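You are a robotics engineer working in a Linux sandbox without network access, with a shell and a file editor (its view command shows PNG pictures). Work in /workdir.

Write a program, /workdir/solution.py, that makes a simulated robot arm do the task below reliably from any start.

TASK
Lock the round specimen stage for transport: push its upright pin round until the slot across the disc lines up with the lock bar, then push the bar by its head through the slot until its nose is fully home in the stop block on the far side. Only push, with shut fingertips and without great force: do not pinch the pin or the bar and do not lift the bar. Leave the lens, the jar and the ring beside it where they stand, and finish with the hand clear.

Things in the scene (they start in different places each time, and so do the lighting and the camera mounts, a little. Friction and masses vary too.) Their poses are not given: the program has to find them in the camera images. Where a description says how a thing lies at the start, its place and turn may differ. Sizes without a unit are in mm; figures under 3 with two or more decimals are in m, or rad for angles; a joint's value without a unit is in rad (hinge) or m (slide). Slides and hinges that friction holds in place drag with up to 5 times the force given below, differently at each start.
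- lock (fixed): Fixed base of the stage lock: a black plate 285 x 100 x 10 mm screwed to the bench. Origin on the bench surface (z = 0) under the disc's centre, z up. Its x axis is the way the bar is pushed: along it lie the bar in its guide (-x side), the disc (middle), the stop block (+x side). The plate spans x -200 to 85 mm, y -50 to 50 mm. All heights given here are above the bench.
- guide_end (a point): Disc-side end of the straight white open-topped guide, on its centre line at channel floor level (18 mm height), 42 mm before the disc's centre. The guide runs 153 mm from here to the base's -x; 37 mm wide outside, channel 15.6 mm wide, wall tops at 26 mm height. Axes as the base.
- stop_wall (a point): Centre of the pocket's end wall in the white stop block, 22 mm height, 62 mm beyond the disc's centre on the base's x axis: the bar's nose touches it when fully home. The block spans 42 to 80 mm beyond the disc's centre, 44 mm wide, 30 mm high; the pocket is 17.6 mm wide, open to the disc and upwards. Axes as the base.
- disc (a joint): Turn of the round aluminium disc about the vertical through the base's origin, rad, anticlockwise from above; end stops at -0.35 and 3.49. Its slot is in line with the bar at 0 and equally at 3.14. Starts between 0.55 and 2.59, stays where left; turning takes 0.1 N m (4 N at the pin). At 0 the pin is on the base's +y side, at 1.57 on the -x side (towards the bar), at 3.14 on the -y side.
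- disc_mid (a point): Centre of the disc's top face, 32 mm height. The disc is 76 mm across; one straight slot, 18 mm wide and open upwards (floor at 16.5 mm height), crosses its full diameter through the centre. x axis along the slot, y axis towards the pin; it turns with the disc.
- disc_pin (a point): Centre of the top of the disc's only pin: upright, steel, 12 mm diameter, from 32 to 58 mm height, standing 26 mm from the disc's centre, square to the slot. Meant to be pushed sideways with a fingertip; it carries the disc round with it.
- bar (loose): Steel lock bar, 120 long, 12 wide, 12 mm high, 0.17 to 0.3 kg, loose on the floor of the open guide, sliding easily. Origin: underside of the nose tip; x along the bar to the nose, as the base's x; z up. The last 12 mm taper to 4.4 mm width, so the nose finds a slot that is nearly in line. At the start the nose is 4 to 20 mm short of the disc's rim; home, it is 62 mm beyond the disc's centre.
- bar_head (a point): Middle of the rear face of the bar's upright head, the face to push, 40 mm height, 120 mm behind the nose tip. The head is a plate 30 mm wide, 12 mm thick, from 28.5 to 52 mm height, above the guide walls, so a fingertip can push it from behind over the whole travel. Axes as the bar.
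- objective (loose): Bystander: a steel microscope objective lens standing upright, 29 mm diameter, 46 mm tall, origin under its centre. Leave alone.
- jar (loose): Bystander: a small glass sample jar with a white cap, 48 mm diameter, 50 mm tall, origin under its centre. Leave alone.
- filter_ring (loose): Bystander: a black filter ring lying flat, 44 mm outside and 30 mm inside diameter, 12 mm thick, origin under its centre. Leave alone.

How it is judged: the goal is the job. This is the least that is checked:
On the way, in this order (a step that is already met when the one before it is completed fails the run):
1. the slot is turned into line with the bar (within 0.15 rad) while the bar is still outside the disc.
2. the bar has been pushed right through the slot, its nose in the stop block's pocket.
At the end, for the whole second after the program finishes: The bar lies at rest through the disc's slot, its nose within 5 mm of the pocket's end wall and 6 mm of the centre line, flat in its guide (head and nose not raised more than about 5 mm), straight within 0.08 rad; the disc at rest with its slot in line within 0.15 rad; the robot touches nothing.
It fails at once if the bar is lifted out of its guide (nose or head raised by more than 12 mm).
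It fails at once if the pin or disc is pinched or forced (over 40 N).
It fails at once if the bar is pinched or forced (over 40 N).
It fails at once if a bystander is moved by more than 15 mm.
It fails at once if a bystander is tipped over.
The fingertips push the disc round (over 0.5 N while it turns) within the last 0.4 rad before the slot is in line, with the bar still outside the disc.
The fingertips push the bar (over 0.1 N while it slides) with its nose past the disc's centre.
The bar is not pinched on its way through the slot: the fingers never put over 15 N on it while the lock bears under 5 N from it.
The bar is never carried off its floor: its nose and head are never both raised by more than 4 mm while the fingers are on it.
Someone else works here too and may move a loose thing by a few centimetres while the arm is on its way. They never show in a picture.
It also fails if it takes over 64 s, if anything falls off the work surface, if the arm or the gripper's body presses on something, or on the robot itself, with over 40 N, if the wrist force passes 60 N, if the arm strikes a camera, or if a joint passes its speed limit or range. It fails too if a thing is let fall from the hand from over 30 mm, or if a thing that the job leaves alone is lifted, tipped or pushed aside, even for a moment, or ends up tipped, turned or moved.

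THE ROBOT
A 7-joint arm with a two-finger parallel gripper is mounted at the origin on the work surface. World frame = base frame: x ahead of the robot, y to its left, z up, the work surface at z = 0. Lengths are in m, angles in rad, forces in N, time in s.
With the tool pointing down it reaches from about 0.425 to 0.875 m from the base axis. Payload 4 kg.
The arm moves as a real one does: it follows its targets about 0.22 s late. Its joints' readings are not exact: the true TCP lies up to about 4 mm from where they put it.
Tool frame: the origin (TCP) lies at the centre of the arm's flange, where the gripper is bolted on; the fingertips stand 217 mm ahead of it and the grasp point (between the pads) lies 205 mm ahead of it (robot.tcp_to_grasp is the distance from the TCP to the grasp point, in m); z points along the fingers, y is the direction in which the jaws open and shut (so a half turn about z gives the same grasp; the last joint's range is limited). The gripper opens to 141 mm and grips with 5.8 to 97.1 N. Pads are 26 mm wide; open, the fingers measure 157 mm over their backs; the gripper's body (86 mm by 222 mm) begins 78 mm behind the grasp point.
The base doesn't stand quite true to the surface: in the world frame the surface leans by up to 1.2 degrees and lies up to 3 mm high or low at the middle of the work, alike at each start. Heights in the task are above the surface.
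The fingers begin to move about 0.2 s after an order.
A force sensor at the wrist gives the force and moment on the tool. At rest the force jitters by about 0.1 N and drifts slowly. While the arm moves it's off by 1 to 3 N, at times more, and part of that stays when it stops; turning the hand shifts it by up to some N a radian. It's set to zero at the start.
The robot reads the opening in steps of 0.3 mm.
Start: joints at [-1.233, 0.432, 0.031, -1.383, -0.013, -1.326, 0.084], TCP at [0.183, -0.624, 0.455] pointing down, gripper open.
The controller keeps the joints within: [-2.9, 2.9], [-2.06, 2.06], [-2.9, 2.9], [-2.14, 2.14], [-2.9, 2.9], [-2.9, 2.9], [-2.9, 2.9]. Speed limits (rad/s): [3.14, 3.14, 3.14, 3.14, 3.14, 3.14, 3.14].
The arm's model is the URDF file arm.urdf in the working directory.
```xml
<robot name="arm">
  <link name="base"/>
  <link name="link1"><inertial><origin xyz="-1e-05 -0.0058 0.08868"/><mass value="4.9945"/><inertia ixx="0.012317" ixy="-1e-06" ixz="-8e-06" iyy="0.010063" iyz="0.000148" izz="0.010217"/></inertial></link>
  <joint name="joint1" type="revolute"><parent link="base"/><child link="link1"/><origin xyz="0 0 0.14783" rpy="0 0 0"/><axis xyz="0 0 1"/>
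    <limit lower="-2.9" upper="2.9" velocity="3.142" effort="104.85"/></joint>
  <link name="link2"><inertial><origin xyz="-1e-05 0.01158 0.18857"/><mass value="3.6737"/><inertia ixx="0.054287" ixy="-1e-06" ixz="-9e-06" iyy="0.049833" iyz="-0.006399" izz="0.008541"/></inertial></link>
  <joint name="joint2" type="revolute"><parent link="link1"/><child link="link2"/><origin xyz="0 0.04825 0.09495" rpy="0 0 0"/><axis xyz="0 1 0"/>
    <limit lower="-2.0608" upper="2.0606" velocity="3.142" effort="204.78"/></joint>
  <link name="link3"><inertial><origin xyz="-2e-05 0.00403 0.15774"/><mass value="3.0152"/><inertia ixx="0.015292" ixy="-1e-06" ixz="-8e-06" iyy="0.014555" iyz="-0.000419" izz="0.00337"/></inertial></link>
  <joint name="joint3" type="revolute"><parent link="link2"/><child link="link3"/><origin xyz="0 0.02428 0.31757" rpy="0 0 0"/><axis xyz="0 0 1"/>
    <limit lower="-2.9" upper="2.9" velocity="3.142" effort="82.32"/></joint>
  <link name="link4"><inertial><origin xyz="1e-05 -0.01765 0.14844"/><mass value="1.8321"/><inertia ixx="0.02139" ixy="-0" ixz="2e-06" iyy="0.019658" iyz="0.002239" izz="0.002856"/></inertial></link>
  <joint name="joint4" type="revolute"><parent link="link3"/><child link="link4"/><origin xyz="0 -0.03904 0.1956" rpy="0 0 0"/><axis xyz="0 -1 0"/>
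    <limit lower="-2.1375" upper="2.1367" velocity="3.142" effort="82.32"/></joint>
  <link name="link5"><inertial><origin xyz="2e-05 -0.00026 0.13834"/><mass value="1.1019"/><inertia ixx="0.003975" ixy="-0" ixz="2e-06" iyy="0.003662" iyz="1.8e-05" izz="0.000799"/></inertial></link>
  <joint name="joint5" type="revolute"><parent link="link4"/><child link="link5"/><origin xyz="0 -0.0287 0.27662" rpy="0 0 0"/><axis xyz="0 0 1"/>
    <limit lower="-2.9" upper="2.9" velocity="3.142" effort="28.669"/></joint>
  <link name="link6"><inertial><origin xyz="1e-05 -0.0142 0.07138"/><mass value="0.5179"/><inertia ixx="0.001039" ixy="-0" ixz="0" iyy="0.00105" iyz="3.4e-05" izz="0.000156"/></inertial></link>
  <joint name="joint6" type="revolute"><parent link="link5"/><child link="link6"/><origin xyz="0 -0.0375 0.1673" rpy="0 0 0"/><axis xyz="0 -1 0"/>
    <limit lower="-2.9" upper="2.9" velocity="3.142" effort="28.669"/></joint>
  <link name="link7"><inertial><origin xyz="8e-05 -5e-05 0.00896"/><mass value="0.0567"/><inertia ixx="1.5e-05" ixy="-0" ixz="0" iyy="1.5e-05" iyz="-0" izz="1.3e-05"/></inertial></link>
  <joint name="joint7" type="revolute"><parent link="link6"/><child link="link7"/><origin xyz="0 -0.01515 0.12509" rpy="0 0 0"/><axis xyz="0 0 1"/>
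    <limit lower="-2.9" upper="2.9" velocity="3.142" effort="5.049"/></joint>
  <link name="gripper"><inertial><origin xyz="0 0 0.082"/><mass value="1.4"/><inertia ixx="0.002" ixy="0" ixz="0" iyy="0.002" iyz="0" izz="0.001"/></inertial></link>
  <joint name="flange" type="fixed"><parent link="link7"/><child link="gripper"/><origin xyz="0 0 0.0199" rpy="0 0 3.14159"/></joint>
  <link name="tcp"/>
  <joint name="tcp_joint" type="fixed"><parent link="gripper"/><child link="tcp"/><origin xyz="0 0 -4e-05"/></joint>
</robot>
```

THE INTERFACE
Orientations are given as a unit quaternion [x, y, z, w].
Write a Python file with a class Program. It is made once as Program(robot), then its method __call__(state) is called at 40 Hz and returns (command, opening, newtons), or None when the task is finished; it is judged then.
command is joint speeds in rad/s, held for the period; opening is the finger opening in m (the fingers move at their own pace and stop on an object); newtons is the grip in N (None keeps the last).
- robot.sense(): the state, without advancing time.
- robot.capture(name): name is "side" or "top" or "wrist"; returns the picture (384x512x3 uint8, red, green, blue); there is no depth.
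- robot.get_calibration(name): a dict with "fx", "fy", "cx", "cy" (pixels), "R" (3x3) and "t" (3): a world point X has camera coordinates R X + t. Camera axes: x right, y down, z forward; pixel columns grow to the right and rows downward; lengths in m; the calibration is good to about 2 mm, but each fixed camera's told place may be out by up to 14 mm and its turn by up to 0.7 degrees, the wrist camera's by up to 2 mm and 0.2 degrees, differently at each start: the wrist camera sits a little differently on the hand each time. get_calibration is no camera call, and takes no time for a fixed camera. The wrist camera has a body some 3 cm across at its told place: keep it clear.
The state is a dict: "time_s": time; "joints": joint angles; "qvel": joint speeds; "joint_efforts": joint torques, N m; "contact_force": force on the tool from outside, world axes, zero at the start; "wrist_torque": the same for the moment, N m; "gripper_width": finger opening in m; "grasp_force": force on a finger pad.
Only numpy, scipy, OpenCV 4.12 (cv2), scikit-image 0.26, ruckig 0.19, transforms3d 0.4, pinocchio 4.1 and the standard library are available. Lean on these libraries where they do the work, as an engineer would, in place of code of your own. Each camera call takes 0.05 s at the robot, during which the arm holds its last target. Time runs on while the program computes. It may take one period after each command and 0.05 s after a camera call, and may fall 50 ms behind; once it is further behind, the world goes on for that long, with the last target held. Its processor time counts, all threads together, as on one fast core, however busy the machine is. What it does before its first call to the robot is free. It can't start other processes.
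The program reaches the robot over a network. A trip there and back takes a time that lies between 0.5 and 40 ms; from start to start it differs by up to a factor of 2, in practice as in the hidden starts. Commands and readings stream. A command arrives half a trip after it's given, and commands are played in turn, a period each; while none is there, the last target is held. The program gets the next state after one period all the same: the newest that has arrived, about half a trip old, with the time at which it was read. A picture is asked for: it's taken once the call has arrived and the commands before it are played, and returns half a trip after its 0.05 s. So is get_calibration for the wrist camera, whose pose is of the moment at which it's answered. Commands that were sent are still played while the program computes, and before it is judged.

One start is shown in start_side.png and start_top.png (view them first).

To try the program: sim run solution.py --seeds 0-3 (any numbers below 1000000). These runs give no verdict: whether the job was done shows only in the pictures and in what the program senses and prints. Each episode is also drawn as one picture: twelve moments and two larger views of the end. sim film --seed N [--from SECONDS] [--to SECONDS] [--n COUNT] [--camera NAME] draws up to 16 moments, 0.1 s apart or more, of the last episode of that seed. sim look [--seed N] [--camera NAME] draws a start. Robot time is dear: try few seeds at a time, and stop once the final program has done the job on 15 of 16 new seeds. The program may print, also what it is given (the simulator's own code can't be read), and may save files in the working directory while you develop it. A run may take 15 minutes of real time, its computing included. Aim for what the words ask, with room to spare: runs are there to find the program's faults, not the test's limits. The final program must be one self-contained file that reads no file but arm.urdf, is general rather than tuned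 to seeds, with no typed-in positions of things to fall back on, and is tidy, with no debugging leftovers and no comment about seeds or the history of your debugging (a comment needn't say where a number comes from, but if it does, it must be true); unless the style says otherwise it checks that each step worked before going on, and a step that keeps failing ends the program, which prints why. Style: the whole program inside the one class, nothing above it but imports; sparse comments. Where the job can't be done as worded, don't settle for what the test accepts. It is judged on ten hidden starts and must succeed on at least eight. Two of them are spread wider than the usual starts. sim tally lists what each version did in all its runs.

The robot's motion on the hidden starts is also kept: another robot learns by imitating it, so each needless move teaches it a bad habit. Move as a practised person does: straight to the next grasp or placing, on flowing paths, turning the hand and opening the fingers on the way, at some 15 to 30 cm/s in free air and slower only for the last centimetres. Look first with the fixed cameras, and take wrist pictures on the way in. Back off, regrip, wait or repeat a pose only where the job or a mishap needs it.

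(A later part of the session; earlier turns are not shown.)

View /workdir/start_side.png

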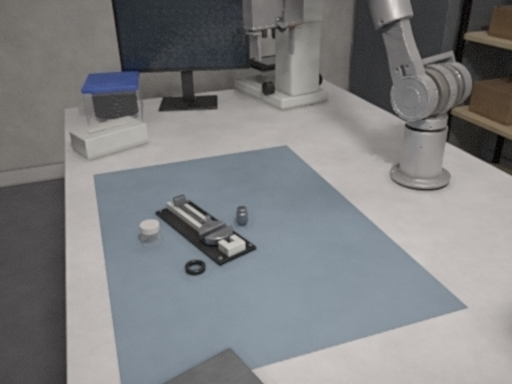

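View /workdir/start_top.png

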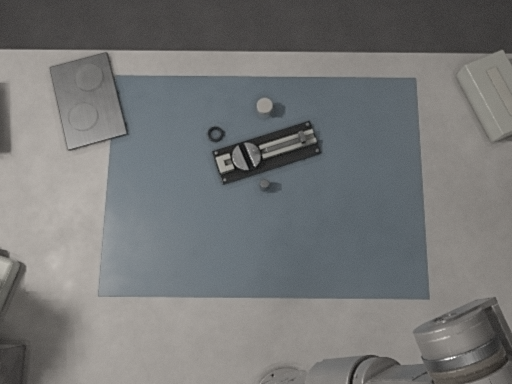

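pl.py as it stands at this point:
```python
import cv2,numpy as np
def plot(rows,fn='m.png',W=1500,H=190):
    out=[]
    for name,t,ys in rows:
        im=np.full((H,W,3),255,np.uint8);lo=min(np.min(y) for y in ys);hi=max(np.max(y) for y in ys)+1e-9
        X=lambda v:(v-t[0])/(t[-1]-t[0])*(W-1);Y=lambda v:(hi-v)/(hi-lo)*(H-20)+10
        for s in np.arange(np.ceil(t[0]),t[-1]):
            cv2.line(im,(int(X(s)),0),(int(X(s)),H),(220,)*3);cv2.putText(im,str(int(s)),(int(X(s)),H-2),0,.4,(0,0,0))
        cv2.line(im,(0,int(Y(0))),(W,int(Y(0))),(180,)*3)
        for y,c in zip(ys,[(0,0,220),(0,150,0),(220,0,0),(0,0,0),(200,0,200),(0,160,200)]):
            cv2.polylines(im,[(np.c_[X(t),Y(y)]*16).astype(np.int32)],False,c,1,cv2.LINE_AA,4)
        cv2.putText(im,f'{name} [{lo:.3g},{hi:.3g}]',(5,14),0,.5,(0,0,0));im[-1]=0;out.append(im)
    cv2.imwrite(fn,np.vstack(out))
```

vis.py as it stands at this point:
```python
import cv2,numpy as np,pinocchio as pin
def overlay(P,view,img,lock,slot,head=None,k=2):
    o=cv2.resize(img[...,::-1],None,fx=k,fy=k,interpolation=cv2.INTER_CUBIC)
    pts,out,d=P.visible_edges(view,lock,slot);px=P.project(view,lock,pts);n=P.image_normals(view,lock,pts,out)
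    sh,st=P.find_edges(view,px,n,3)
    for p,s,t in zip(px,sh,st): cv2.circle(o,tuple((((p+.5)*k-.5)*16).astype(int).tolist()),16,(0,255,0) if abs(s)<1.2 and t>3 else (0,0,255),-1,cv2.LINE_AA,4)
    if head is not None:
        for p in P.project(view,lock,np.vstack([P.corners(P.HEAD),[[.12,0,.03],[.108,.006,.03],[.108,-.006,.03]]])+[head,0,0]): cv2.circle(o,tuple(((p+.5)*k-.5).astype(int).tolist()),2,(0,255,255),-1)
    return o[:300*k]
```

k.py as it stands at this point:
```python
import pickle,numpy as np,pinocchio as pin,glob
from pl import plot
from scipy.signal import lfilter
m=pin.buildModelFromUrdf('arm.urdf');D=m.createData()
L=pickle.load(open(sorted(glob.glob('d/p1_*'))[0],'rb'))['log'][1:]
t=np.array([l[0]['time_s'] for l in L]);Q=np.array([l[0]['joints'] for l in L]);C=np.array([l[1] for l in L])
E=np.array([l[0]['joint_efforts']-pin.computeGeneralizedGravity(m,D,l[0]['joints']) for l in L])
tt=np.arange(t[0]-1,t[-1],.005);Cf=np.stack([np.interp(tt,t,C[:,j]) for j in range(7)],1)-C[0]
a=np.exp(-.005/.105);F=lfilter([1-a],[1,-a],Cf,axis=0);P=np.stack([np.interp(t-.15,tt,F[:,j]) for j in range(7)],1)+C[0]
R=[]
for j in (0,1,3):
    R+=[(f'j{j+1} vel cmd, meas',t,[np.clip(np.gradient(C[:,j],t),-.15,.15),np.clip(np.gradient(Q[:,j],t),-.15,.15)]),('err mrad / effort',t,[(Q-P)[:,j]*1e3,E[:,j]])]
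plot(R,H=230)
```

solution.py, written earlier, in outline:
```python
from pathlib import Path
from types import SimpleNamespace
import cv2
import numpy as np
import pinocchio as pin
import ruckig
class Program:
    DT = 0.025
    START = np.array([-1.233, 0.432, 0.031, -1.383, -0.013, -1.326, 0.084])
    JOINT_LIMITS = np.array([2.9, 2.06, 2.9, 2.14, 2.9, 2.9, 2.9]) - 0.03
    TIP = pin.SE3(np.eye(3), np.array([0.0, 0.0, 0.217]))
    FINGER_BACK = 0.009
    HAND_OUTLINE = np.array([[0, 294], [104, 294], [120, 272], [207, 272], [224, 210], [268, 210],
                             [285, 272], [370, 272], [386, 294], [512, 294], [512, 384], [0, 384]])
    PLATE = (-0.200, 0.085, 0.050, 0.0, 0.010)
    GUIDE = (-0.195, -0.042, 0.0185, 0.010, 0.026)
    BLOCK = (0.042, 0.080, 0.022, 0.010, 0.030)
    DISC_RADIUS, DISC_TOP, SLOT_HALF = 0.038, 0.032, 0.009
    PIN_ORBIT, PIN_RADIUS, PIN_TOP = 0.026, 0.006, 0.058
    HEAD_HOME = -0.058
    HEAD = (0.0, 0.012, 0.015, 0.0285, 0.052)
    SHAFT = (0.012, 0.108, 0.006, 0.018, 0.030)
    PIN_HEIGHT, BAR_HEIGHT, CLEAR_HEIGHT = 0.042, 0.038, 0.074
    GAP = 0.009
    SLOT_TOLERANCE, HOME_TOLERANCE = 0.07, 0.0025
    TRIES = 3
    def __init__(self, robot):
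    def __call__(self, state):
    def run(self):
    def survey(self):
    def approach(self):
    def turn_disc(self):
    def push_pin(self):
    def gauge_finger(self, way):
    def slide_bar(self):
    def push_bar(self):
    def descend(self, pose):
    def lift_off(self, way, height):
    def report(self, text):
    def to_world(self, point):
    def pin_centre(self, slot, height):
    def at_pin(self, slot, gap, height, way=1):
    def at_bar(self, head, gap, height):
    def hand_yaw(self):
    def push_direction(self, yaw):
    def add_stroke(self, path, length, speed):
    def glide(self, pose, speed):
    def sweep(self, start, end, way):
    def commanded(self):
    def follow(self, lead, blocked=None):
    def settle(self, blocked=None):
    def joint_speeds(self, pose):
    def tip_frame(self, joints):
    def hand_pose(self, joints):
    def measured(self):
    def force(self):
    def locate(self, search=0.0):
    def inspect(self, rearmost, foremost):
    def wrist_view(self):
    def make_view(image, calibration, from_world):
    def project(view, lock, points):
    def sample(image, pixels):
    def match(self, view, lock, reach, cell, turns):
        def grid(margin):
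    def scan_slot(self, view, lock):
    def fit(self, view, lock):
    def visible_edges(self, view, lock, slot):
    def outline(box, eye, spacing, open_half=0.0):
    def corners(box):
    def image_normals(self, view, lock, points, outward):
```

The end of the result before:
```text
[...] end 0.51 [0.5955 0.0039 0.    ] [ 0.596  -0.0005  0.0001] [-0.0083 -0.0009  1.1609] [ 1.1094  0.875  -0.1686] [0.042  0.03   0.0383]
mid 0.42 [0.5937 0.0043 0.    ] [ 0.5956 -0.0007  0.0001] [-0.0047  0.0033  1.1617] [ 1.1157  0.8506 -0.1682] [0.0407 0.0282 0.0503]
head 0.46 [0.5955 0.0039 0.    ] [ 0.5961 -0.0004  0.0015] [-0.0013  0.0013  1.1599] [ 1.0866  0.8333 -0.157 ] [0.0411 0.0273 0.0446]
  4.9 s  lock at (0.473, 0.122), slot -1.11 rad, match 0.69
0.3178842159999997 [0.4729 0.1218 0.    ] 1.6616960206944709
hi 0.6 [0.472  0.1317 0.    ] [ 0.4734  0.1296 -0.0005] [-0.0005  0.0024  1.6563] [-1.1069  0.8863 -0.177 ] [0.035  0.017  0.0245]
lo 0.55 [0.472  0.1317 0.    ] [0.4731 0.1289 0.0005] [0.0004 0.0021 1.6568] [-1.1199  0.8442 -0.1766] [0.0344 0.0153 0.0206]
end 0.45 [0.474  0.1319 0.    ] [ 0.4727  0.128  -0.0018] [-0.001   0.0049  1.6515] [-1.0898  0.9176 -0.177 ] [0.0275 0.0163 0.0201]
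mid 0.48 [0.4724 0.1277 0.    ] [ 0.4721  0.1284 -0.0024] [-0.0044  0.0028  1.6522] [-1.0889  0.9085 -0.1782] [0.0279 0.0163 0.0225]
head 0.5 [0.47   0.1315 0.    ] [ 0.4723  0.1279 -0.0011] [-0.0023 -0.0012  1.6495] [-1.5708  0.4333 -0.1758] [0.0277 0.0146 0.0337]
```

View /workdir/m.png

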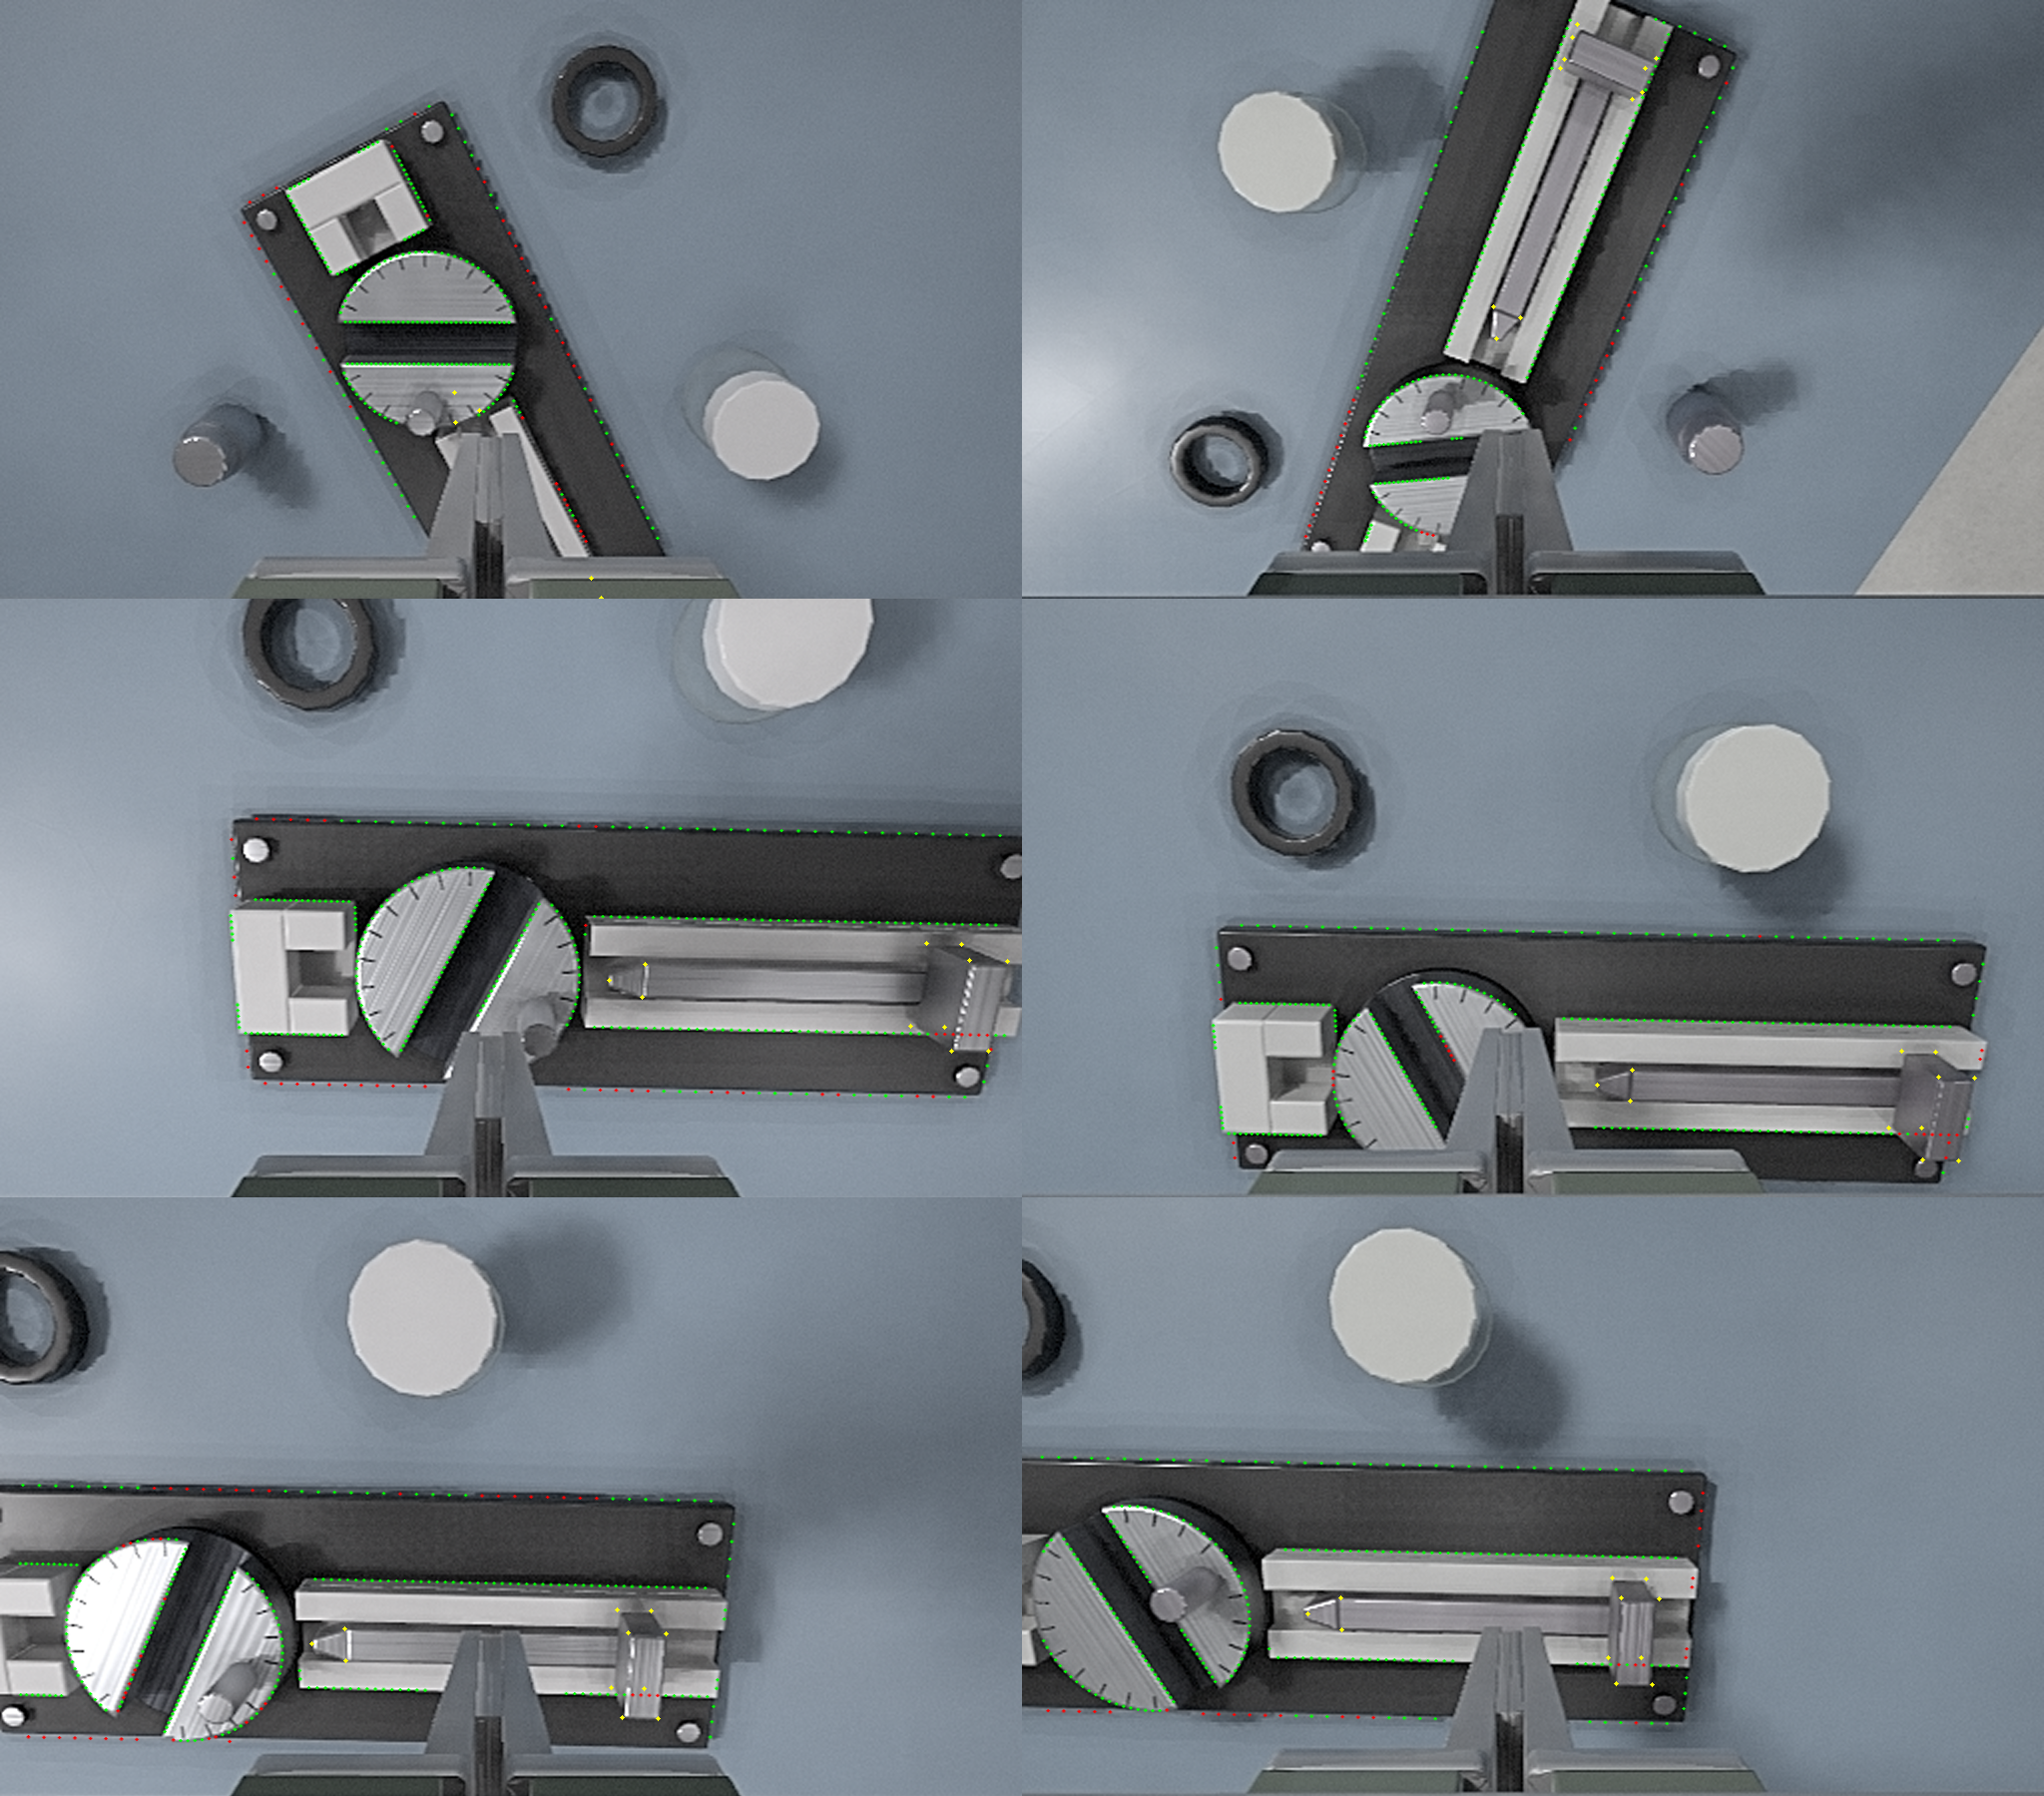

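```bash
cd /workdir; cat > wrap.txt <<'E'

import pickle
Base=Program
class Program(Base):
    def __init__(s,r):
        super().__init__(r); s.L=[]; s.V=[]; s.raw=None
    def make_view(s,im,c,fw):
        s.raw=im; s.V.append(dict(im=im,c=c,fw=fw.homogeneous.copy(),t=s.state['time_s'],i=len(s.L),after=s.state)); return Base.make_view(im,c,fw)
    def fit(s,v,l):
        o=super().fit(v,l); s.V[-1].update(init=l.homogeneous.copy(),lock=o[0].homogeneous.copy(),slot=o[1],sup=o[2],side=s.side,prev=s.lock.homogeneous.copy(),pslot=s.slot); return o
    def scan_bar(s,*a):
        h=super().scan_bar(*a); s.V[-1].update(head=h,rng=a[2:]); return h
    def __call__(s,st):
        o=super().__call__(st)
        if o is None:
            x,y,_=s.lock.translation
            pickle.dump(dict(L=s.L,V=s.V,lock=s.lock.homogeneous.copy()),open(f'd/r_{int(x*1000)}_{int(y*1000)}.pkl','wb')); print(f'r_{int(x*1000)}_{int(y*1000)}')
        else: s.L.append(dict(st,q=s.q.copy(),cmd=s.hand_pose(s.q),meas=s.hand_pose(st['joints'])))
        return o
E
cat > an.py <<'E'
import pickle,sys,numpy as np,cv2,pinocchio as pin
from pl import plot
from vis import overlay
from solution import Program
np.set_printoptions(precision=4,suppress=True,linewidth=170)
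R=[];O=[]
for n in sys.argv[1:]:
    d=pickle.load(open(f'd/{n}.pkl','rb'));L=d['L'];T=pin.SE3(d['lock']);P=Program(None)
    t=np.array([l['time_s'] for l in L]);loc=lambda k:np.array([T.actInv(l[k][:3]) for l in L])*1e3
    c,m=loc('cmd'),loc('meas');F=np.array([l['contact_force'] for l in L])@T.rotation
    k=t>t[np.argmax(m[:,2]<125)]
    sp=np.linalg.norm(np.gradient(m,t,axis=0),axis=1)
    R+=[(n+' speed',t,[sp]),('xyz',t[k],list(np.clip(m[k].T,-200,130))),('cmd-meas',t[k],list(np.clip((c-m)[k].T,-8,8))),('F',t[k],list(F[k].T))]
    row=[]
    for v in d['V']:
        if 'lock' in v:
            l=pin.SE3(v['lock']);print(round(v['t'],2),l.translation*1e3,pin.rpy.matrixToRpy(l.rotation),round(v['slot'],3),round(v['sup'],2),v.get('head'),'v',round(sp[v['i']-1]),'hold',round(t[min(v['i']+1,len(t)-1)]-t[v['i']],3))
            P.side=v['side'];w=P.make_view(v['im'],v['c'],pin.SE3(v['fw']));cv2.fillPoly(w.hidden,[P.HAND_OUTLINE],255)
            row.append(cv2.resize(overlay(P,w,v['im'],l,v['slot'],v.get('head')),None,fx=.65,fy=.65,interpolation=cv2.INTER_AREA))
    O+=(row+[row[0]*0]*6)[:6]
plot(R,'m.png',H=170)
cv2.imwrite('o.png',np.vstack([np.hstack(O[i:i+3]) for i in range(0,len(O),3)]))
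E
cat solution.py wrap.txt > dbg.py; sim run dbg.py --seeds 2-3 | tee out.txt; python an.py $(grep -o 'r_[0-9_-]*$' out.txt)
```

View /workdir/m.png

View /workdir/o.png

```text
seed 2: ran (23.73 s, 0.38 s of it while the program computed)
  peaks (forces smoothed over 0.04 s; joint_speed as a share of its limit): {'wrist_N': 13.28, 'joint_speed': 0.36}
  printed:
      0.0 s  lock at (0.609, 0.005), slot +1.16 rad, match 0.65
      6.2 s  slot +0.966 rad, finger bears at 8.0 mm
      8.9 s  slot +0.632 rad, bar head at -167.8 mm
     12.0 s  slot +0.633 rad, finger bears at 8.0 mm
     14.6 s  slot +0.534 rad, bar head at -168.2 mm
     17.6 s  slot +0.541 rad, finger bears at 8.1 mm
     20.1 s  slot +0.497 rad, bar head at -168.2 mm
     20.1 s  giving up: the slot will not come into line
    r_595_-1
seed 3: ran (23.27 s, 0.34 s of it while the program computed)
  peaks (forces smoothed over 0.04 s; joint_speed as a share of its limit): {'wrist_N': 20.47, 'joint_speed': 0.36}
  printed:
      0.0 s  lock at (0.473, 0.122), slot -1.11 rad, match 0.69
      6.3 s  slot -0.909 rad, finger bears at 8.5 mm
      8.9 s  slot -0.622 rad, bar head at -177.8 mm
     12.0 s  slot -0.629 rad, finger bears at 8.6 mm
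     14.5 s  slot -0.526 rad, bar head at -177.8 mm
     17.5 s  slot -0.536 rad, finger bears at 8.7 mm
     20.1 s  slot -0.522 rad, bar head at -177.8 mm
     20.1 s  giving up: the slot will not come into line
    r_472_128
seed 2 drawn, picture: /workdir/pics/film_5_2.png
seed 3 drawn, picture: /workdir/pics/film_5_3.png
2 run
3.26 [597.2182  -2.2404   0.6595] [-0.0077  0.0006  1.164 ] 1.112 0.87 None v 273 hold 0.183
3.97 [597.2141  -3.4813   0.0598] [-0.0072 -0.0004  1.1628] 1.101 0.88 None v 69 hold 0.092
6.16 [595.6002  -1.5284   0.5825] [-0.0043  0.0028  1.1589] 0.966 0.88 None v 27 hold 0.092
8.9 [595.6753  -1.7743   0.7656] [-0.0091  0.0012  1.1615] 0.632 0.75 -0.16779999999999837 v 224 hold 0.092
10.24 [595.9895  -1.5384   0.626 ] [-0.0068  0.0005  1.1629] 0.633 0.88 None v 145 hold 0.092
11.96 [595.8048  -1.7487   1.1541] [-0.0066  0.0032  1.1587] 0.633 0.85 None v 13 hold 0.092
14.55 [595.6909  -1.6612   0.9248] [-0.0076  0.0015  1.1614] 0.534 0.75 -0.16819999999999838 v 223 hold 0.158
15.96 [595.9514  -1.318    0.6466] [-0.0067  0.001   1.1626] 0.542 0.86 None v 145 hold 0.092
17.57 [595.7239  -1.7419   1.0529] [-0.006   0.003   1.1583] 0.541 0.88 None v 11 hold 0.092
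20.14 [595.8224  -1.7159   0.9818] [-0.0079  0.0015  1.1602] 0.497 0.7 -0.16819999999999838 v 223 hold 0.092
3.44 [473.1489 128.8478   0.2773] [-0.0007  0.0035  1.6555] -1.083 0.91 None v 269 hold 0.183
4.16 [473.0894 129.1773  -0.8692] [-0.0066  0.0019  1.6534] -1.105 0.92 None v 83 hold 0.1
6.35 [472.3972 128.4108  -1.8643] [-0.0022  0.0027  1.6512] -0.909 0.85 None v 26 hold 0.092
8.92 [472.3129 128.0092  -2.1996] [-0.0026  0.0066  1.6518] -0.622 0.9 -0.17779999999999865 v 222 hold 0.092
10.26 [472.689  128.6706  -1.7565] [-0.0029  0.004   1.6524] -0.623 0.91 None v 143 hold 0.092
11.97 [472.4326 128.4476  -1.9165] [-0.0023  0.0034  1.6512] -0.629 0.88 None v 10 hold 0.092
14.54 [472.4783 127.9216  -1.9659] [-0.0036  0.0062  1.6512] -0.526 0.91 -0.17779999999999865 v 224 hold 0.092
15.88 [472.5036 128.7367  -2.1695] [-0.0022  0.0029  1.6518] -0.528 0.91 None v 146 hold 0.092
17.51 [472.2446 128.565   -2.303 ] [-0.0024  0.0031  1.6519] -0.536 0.9 None v 13 hold 0.1
20.07 [472.3786 128.0078  -2.2216] [-0.0034  0.006   1.6512] -0.522 0.9 -0.17779999999999865 v 224 hold 0.092
```

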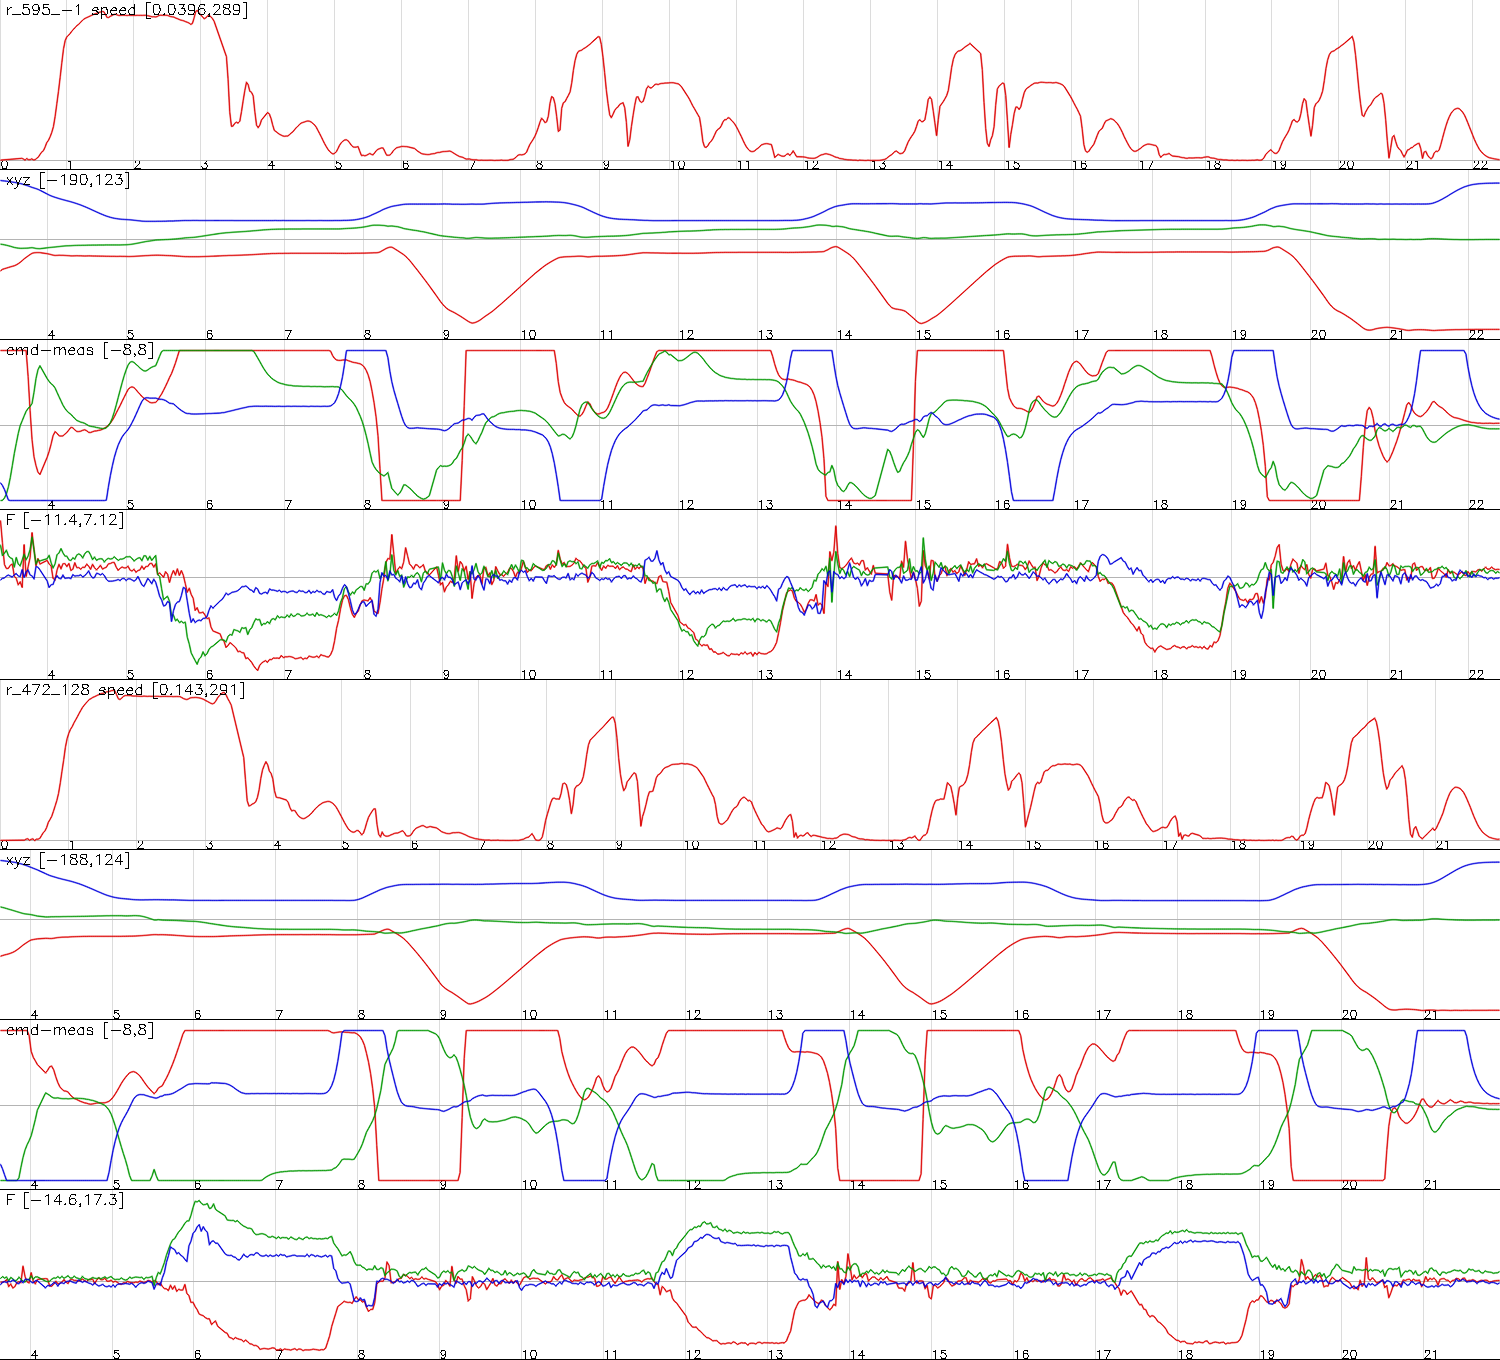

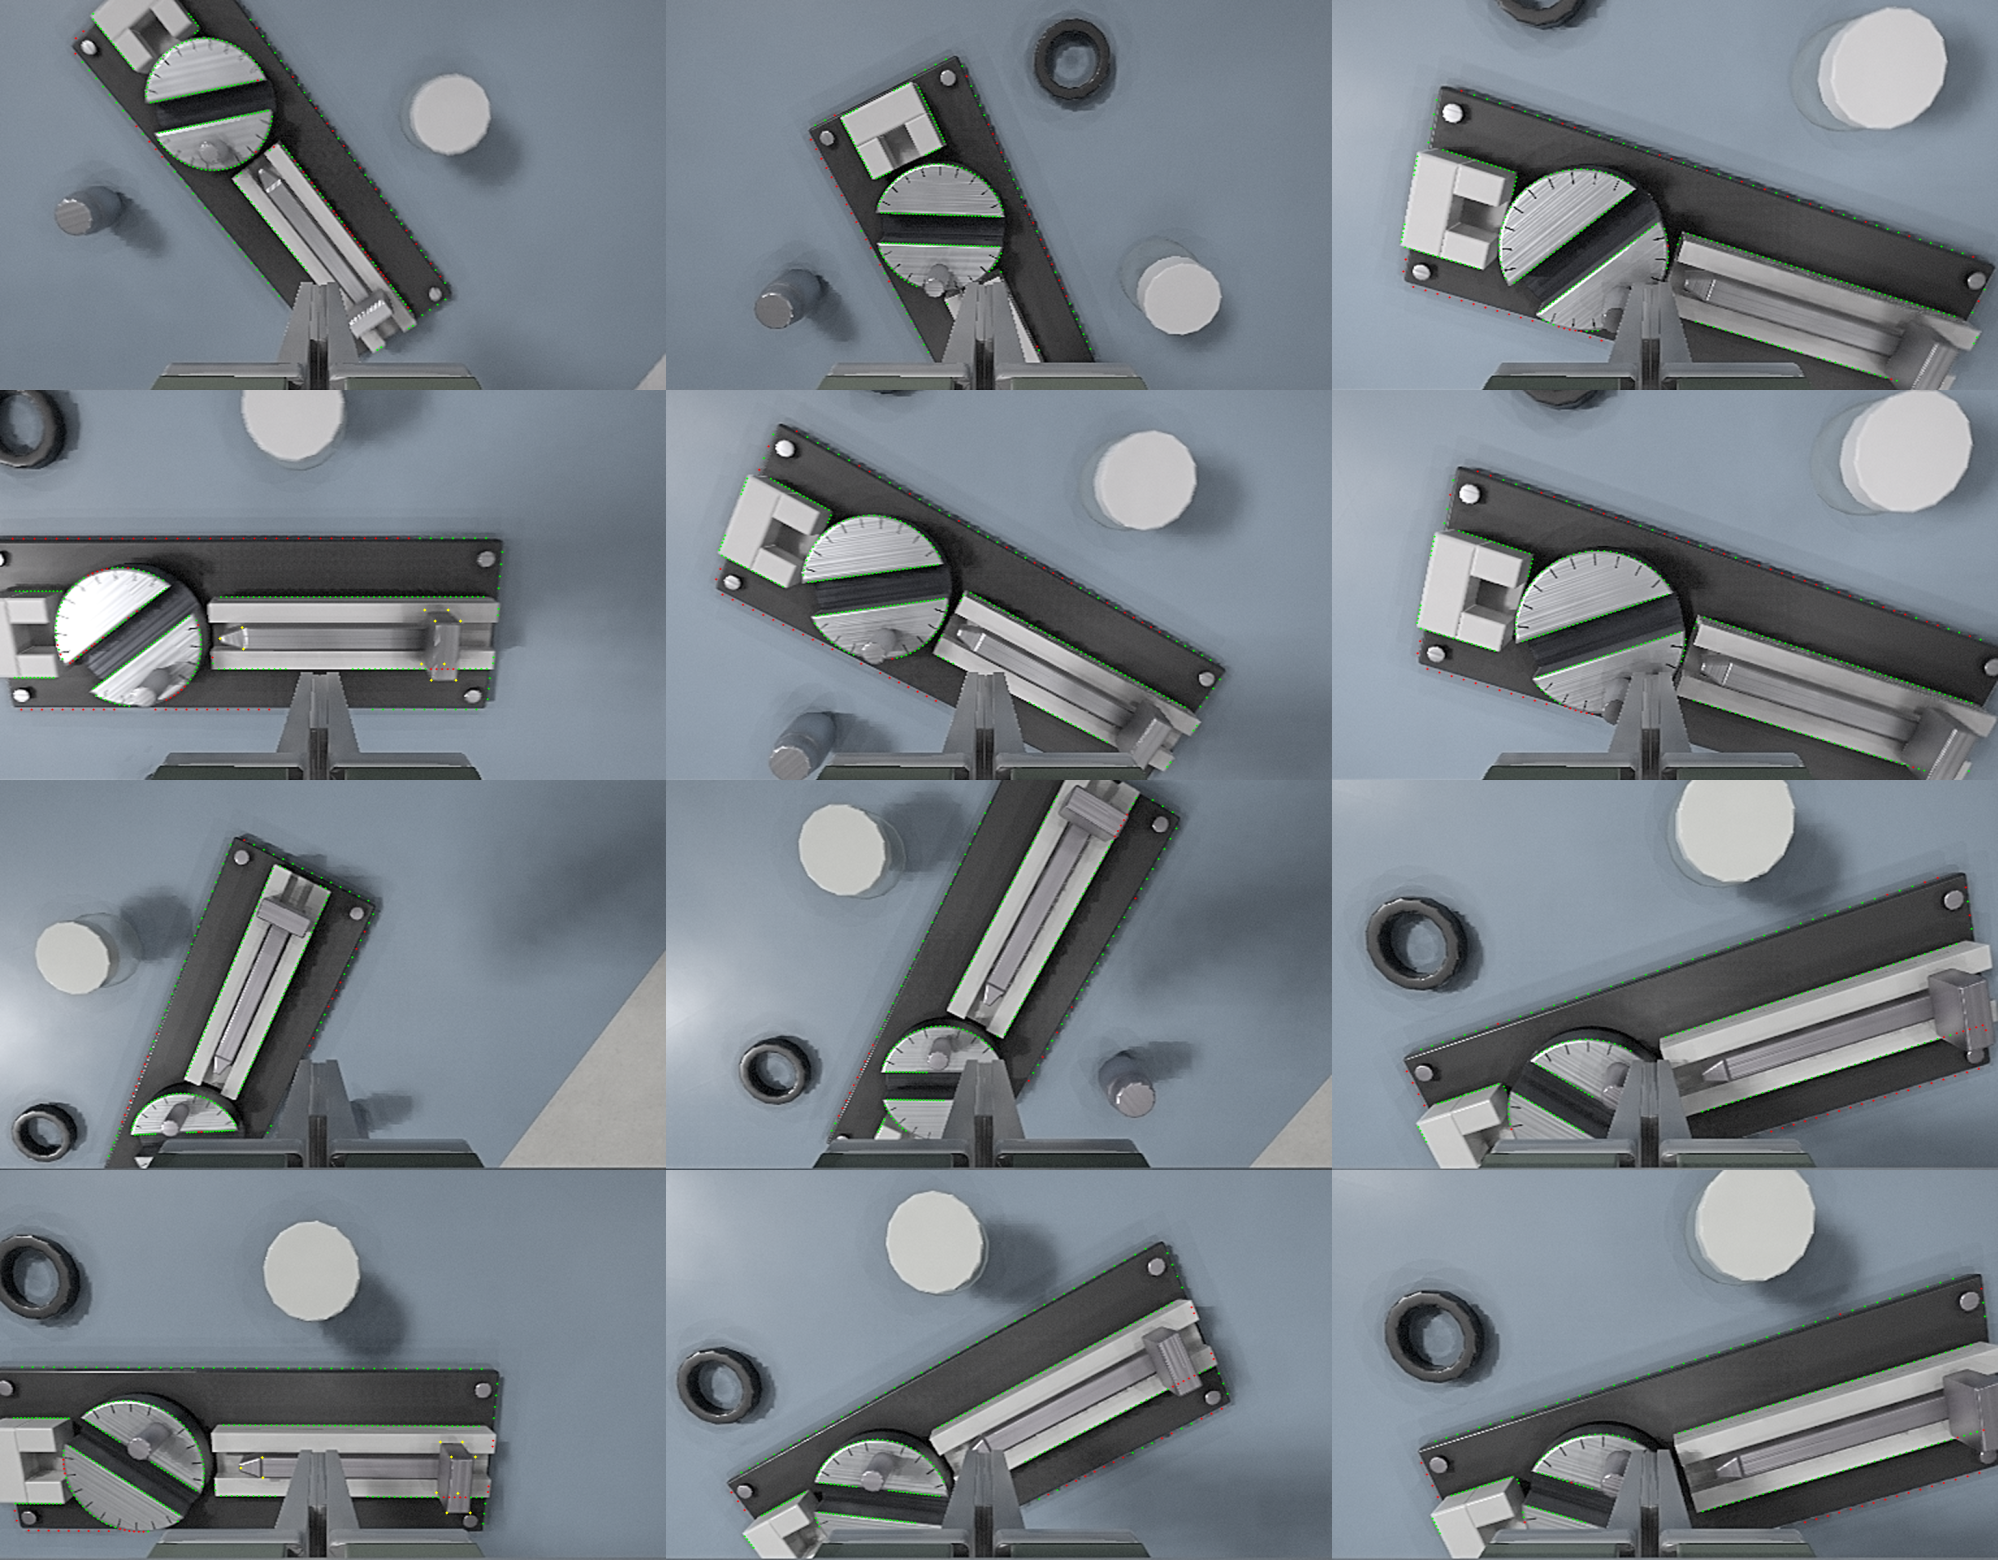

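```bash
cd /workdir; cat > k.py <<'E'
import pickle,numpy as np,pinocchio as pin,glob,sys
from pl import plot
from scipy.signal import lfilter
np.set_printoptions(precision=2,suppress=True,linewidth=170)
m=pin.buildModelFromUrdf('arm.urdf');D=m.createData();f=m.getFrameId('tcp')
for n in ('r_472_128','r_595_-1'):
    L=pickle.load(open(f'd/{n}.pkl','rb'))['L'][1:]
    t=np.array([l['time_s'] for l in L]);Q=np.array([l['joints'] for l in L]);C=np.array([l['q'] for l in L])
    E=np.array([l['joint_efforts']-pin.computeGeneralizedGravity(m,D,l['joints']) for l in L])
    W=np.array([-pin.computeFrameJacobian(m,D,l['joints'],f,pin.LOCAL_WORLD_ALIGNED).T@np.r_[l['contact_force'],l['wrist_torque']] for l in L])
    tt=np.arange(t[0]-1,t[-1],.005);Cf=np.stack([np.interp(tt,t,C[:,j]) for j in range(7)],1)-C[0]
    a=np.exp(-.005/.105);F=lfilter([1-a],[1,-a],Cf,axis=0);P=np.stack([np.interp(t-.15,tt,F[:,j]) for j in range(7)],1)+C[0]
    for T in (7.5,13.0,18.6):
        i=np.searchsorted(t,T);print('err',(P-Q)[i]*1e3,'ext',W[i],'eff',E[i],(L[i]['cmd']-L[i]['meas'])*1e3,L[i]['contact_force'])
    k=(t>4)&(t<14.5)
    print([ (np.polyfit((P-Q)[(t>5.4)&(t<7.6),j],E[(t>5.4)&(t<7.6),j],1)).round() for j in range(7)])
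plot([(f'j{j+1} err mrad / effort / ext',t[k],[(P-Q)[k,j]*1e3,E[k,j],W[k,j]]) for j in range(7)],H=200)
E
python k.py
```

View /workdir/m.png

```text
err [ 5.76 -0.15 12.96  7.31 13.29 11.39  5.87] ext [6.64 0.82 8.16 6.07 2.84 4.11 0.02] eff [ 8.18  9.6   5.4   7.94  2.09  3.13 -0.12] [ 5.97 12.31  1.24  2.61] [ -7.96 -15.12   5.64]
err [ 4.85  0.28 10.52  7.41 12.28 11.58  6.31] ext [5.8  1.68 7.41 6.06 2.45 4.42 0.01] eff [ 8.9  10.71  4.8   8.06  1.85  2.68 -0.22] [ 6.09 13.54  1.19 -0.18] [ -9.35 -13.73   7.68]
err [ 4.66  0.4  10.64  7.53 12.02 11.73  6.38] ext [5.8  2.1  7.43 5.88 2.42 4.48 0.02] eff [ 8.42 10.93  4.68  8.05  1.82  2.76 -0.17] [ 6.37 11.84  1.18 -0.23] [ -9.46 -13.79   8.62]
[array([1181.,    3.]), array([2035.,   10.]), array([564.,  -2.]), array([958.,   1.]), array([199.,  -1.]), array([298.,  -0.]), array([-2., -0.])]
err [ 6.54 -5.12 12.56  1.   14.23  0.82 -8.01] ext [ 6.07 -1.04  6.42  0.7   2.94  0.12 -0.08] eff [  7.75 -10.98   5.05  -2.83   2.7    0.2    0.  ] [ 0.31 11.03  2.   16.2 ] [  0.46 -10.65  -1.92]
err [ 5.27 -6.47 11.75  0.23 13.64 -2.51 -7.33] ext [ 5.91 -0.45  6.26  0.09  2.94 -0.04 -0.05] eff [  9.58 -10.23   4.28  -3.31   2.28  -0.43   0.04] [ 0.44 13.26  2.57 13.8 ] [  0.96 -10.39  -1.01]
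err [ 5.18 -6.51 10.25 -0.34 13.62 -1.26 -5.32] ext [ 5.63  0.08  6.01 -0.54  2.92 -0.25 -0.06] eff [ 9.31 -9.51  4.07 -3.84  2.3   0.04  0.09] [ 0.41 12.32  2.49 10.37] [ 1.55 -9.9  -0.28]
[array([1040.,    2.]), array([1703.,   -2.]), array([541.,  -2.]), array([892.,  -4.]), array([250.,  -1.]), array([235.,   0.]), array([0., 0.])]
```

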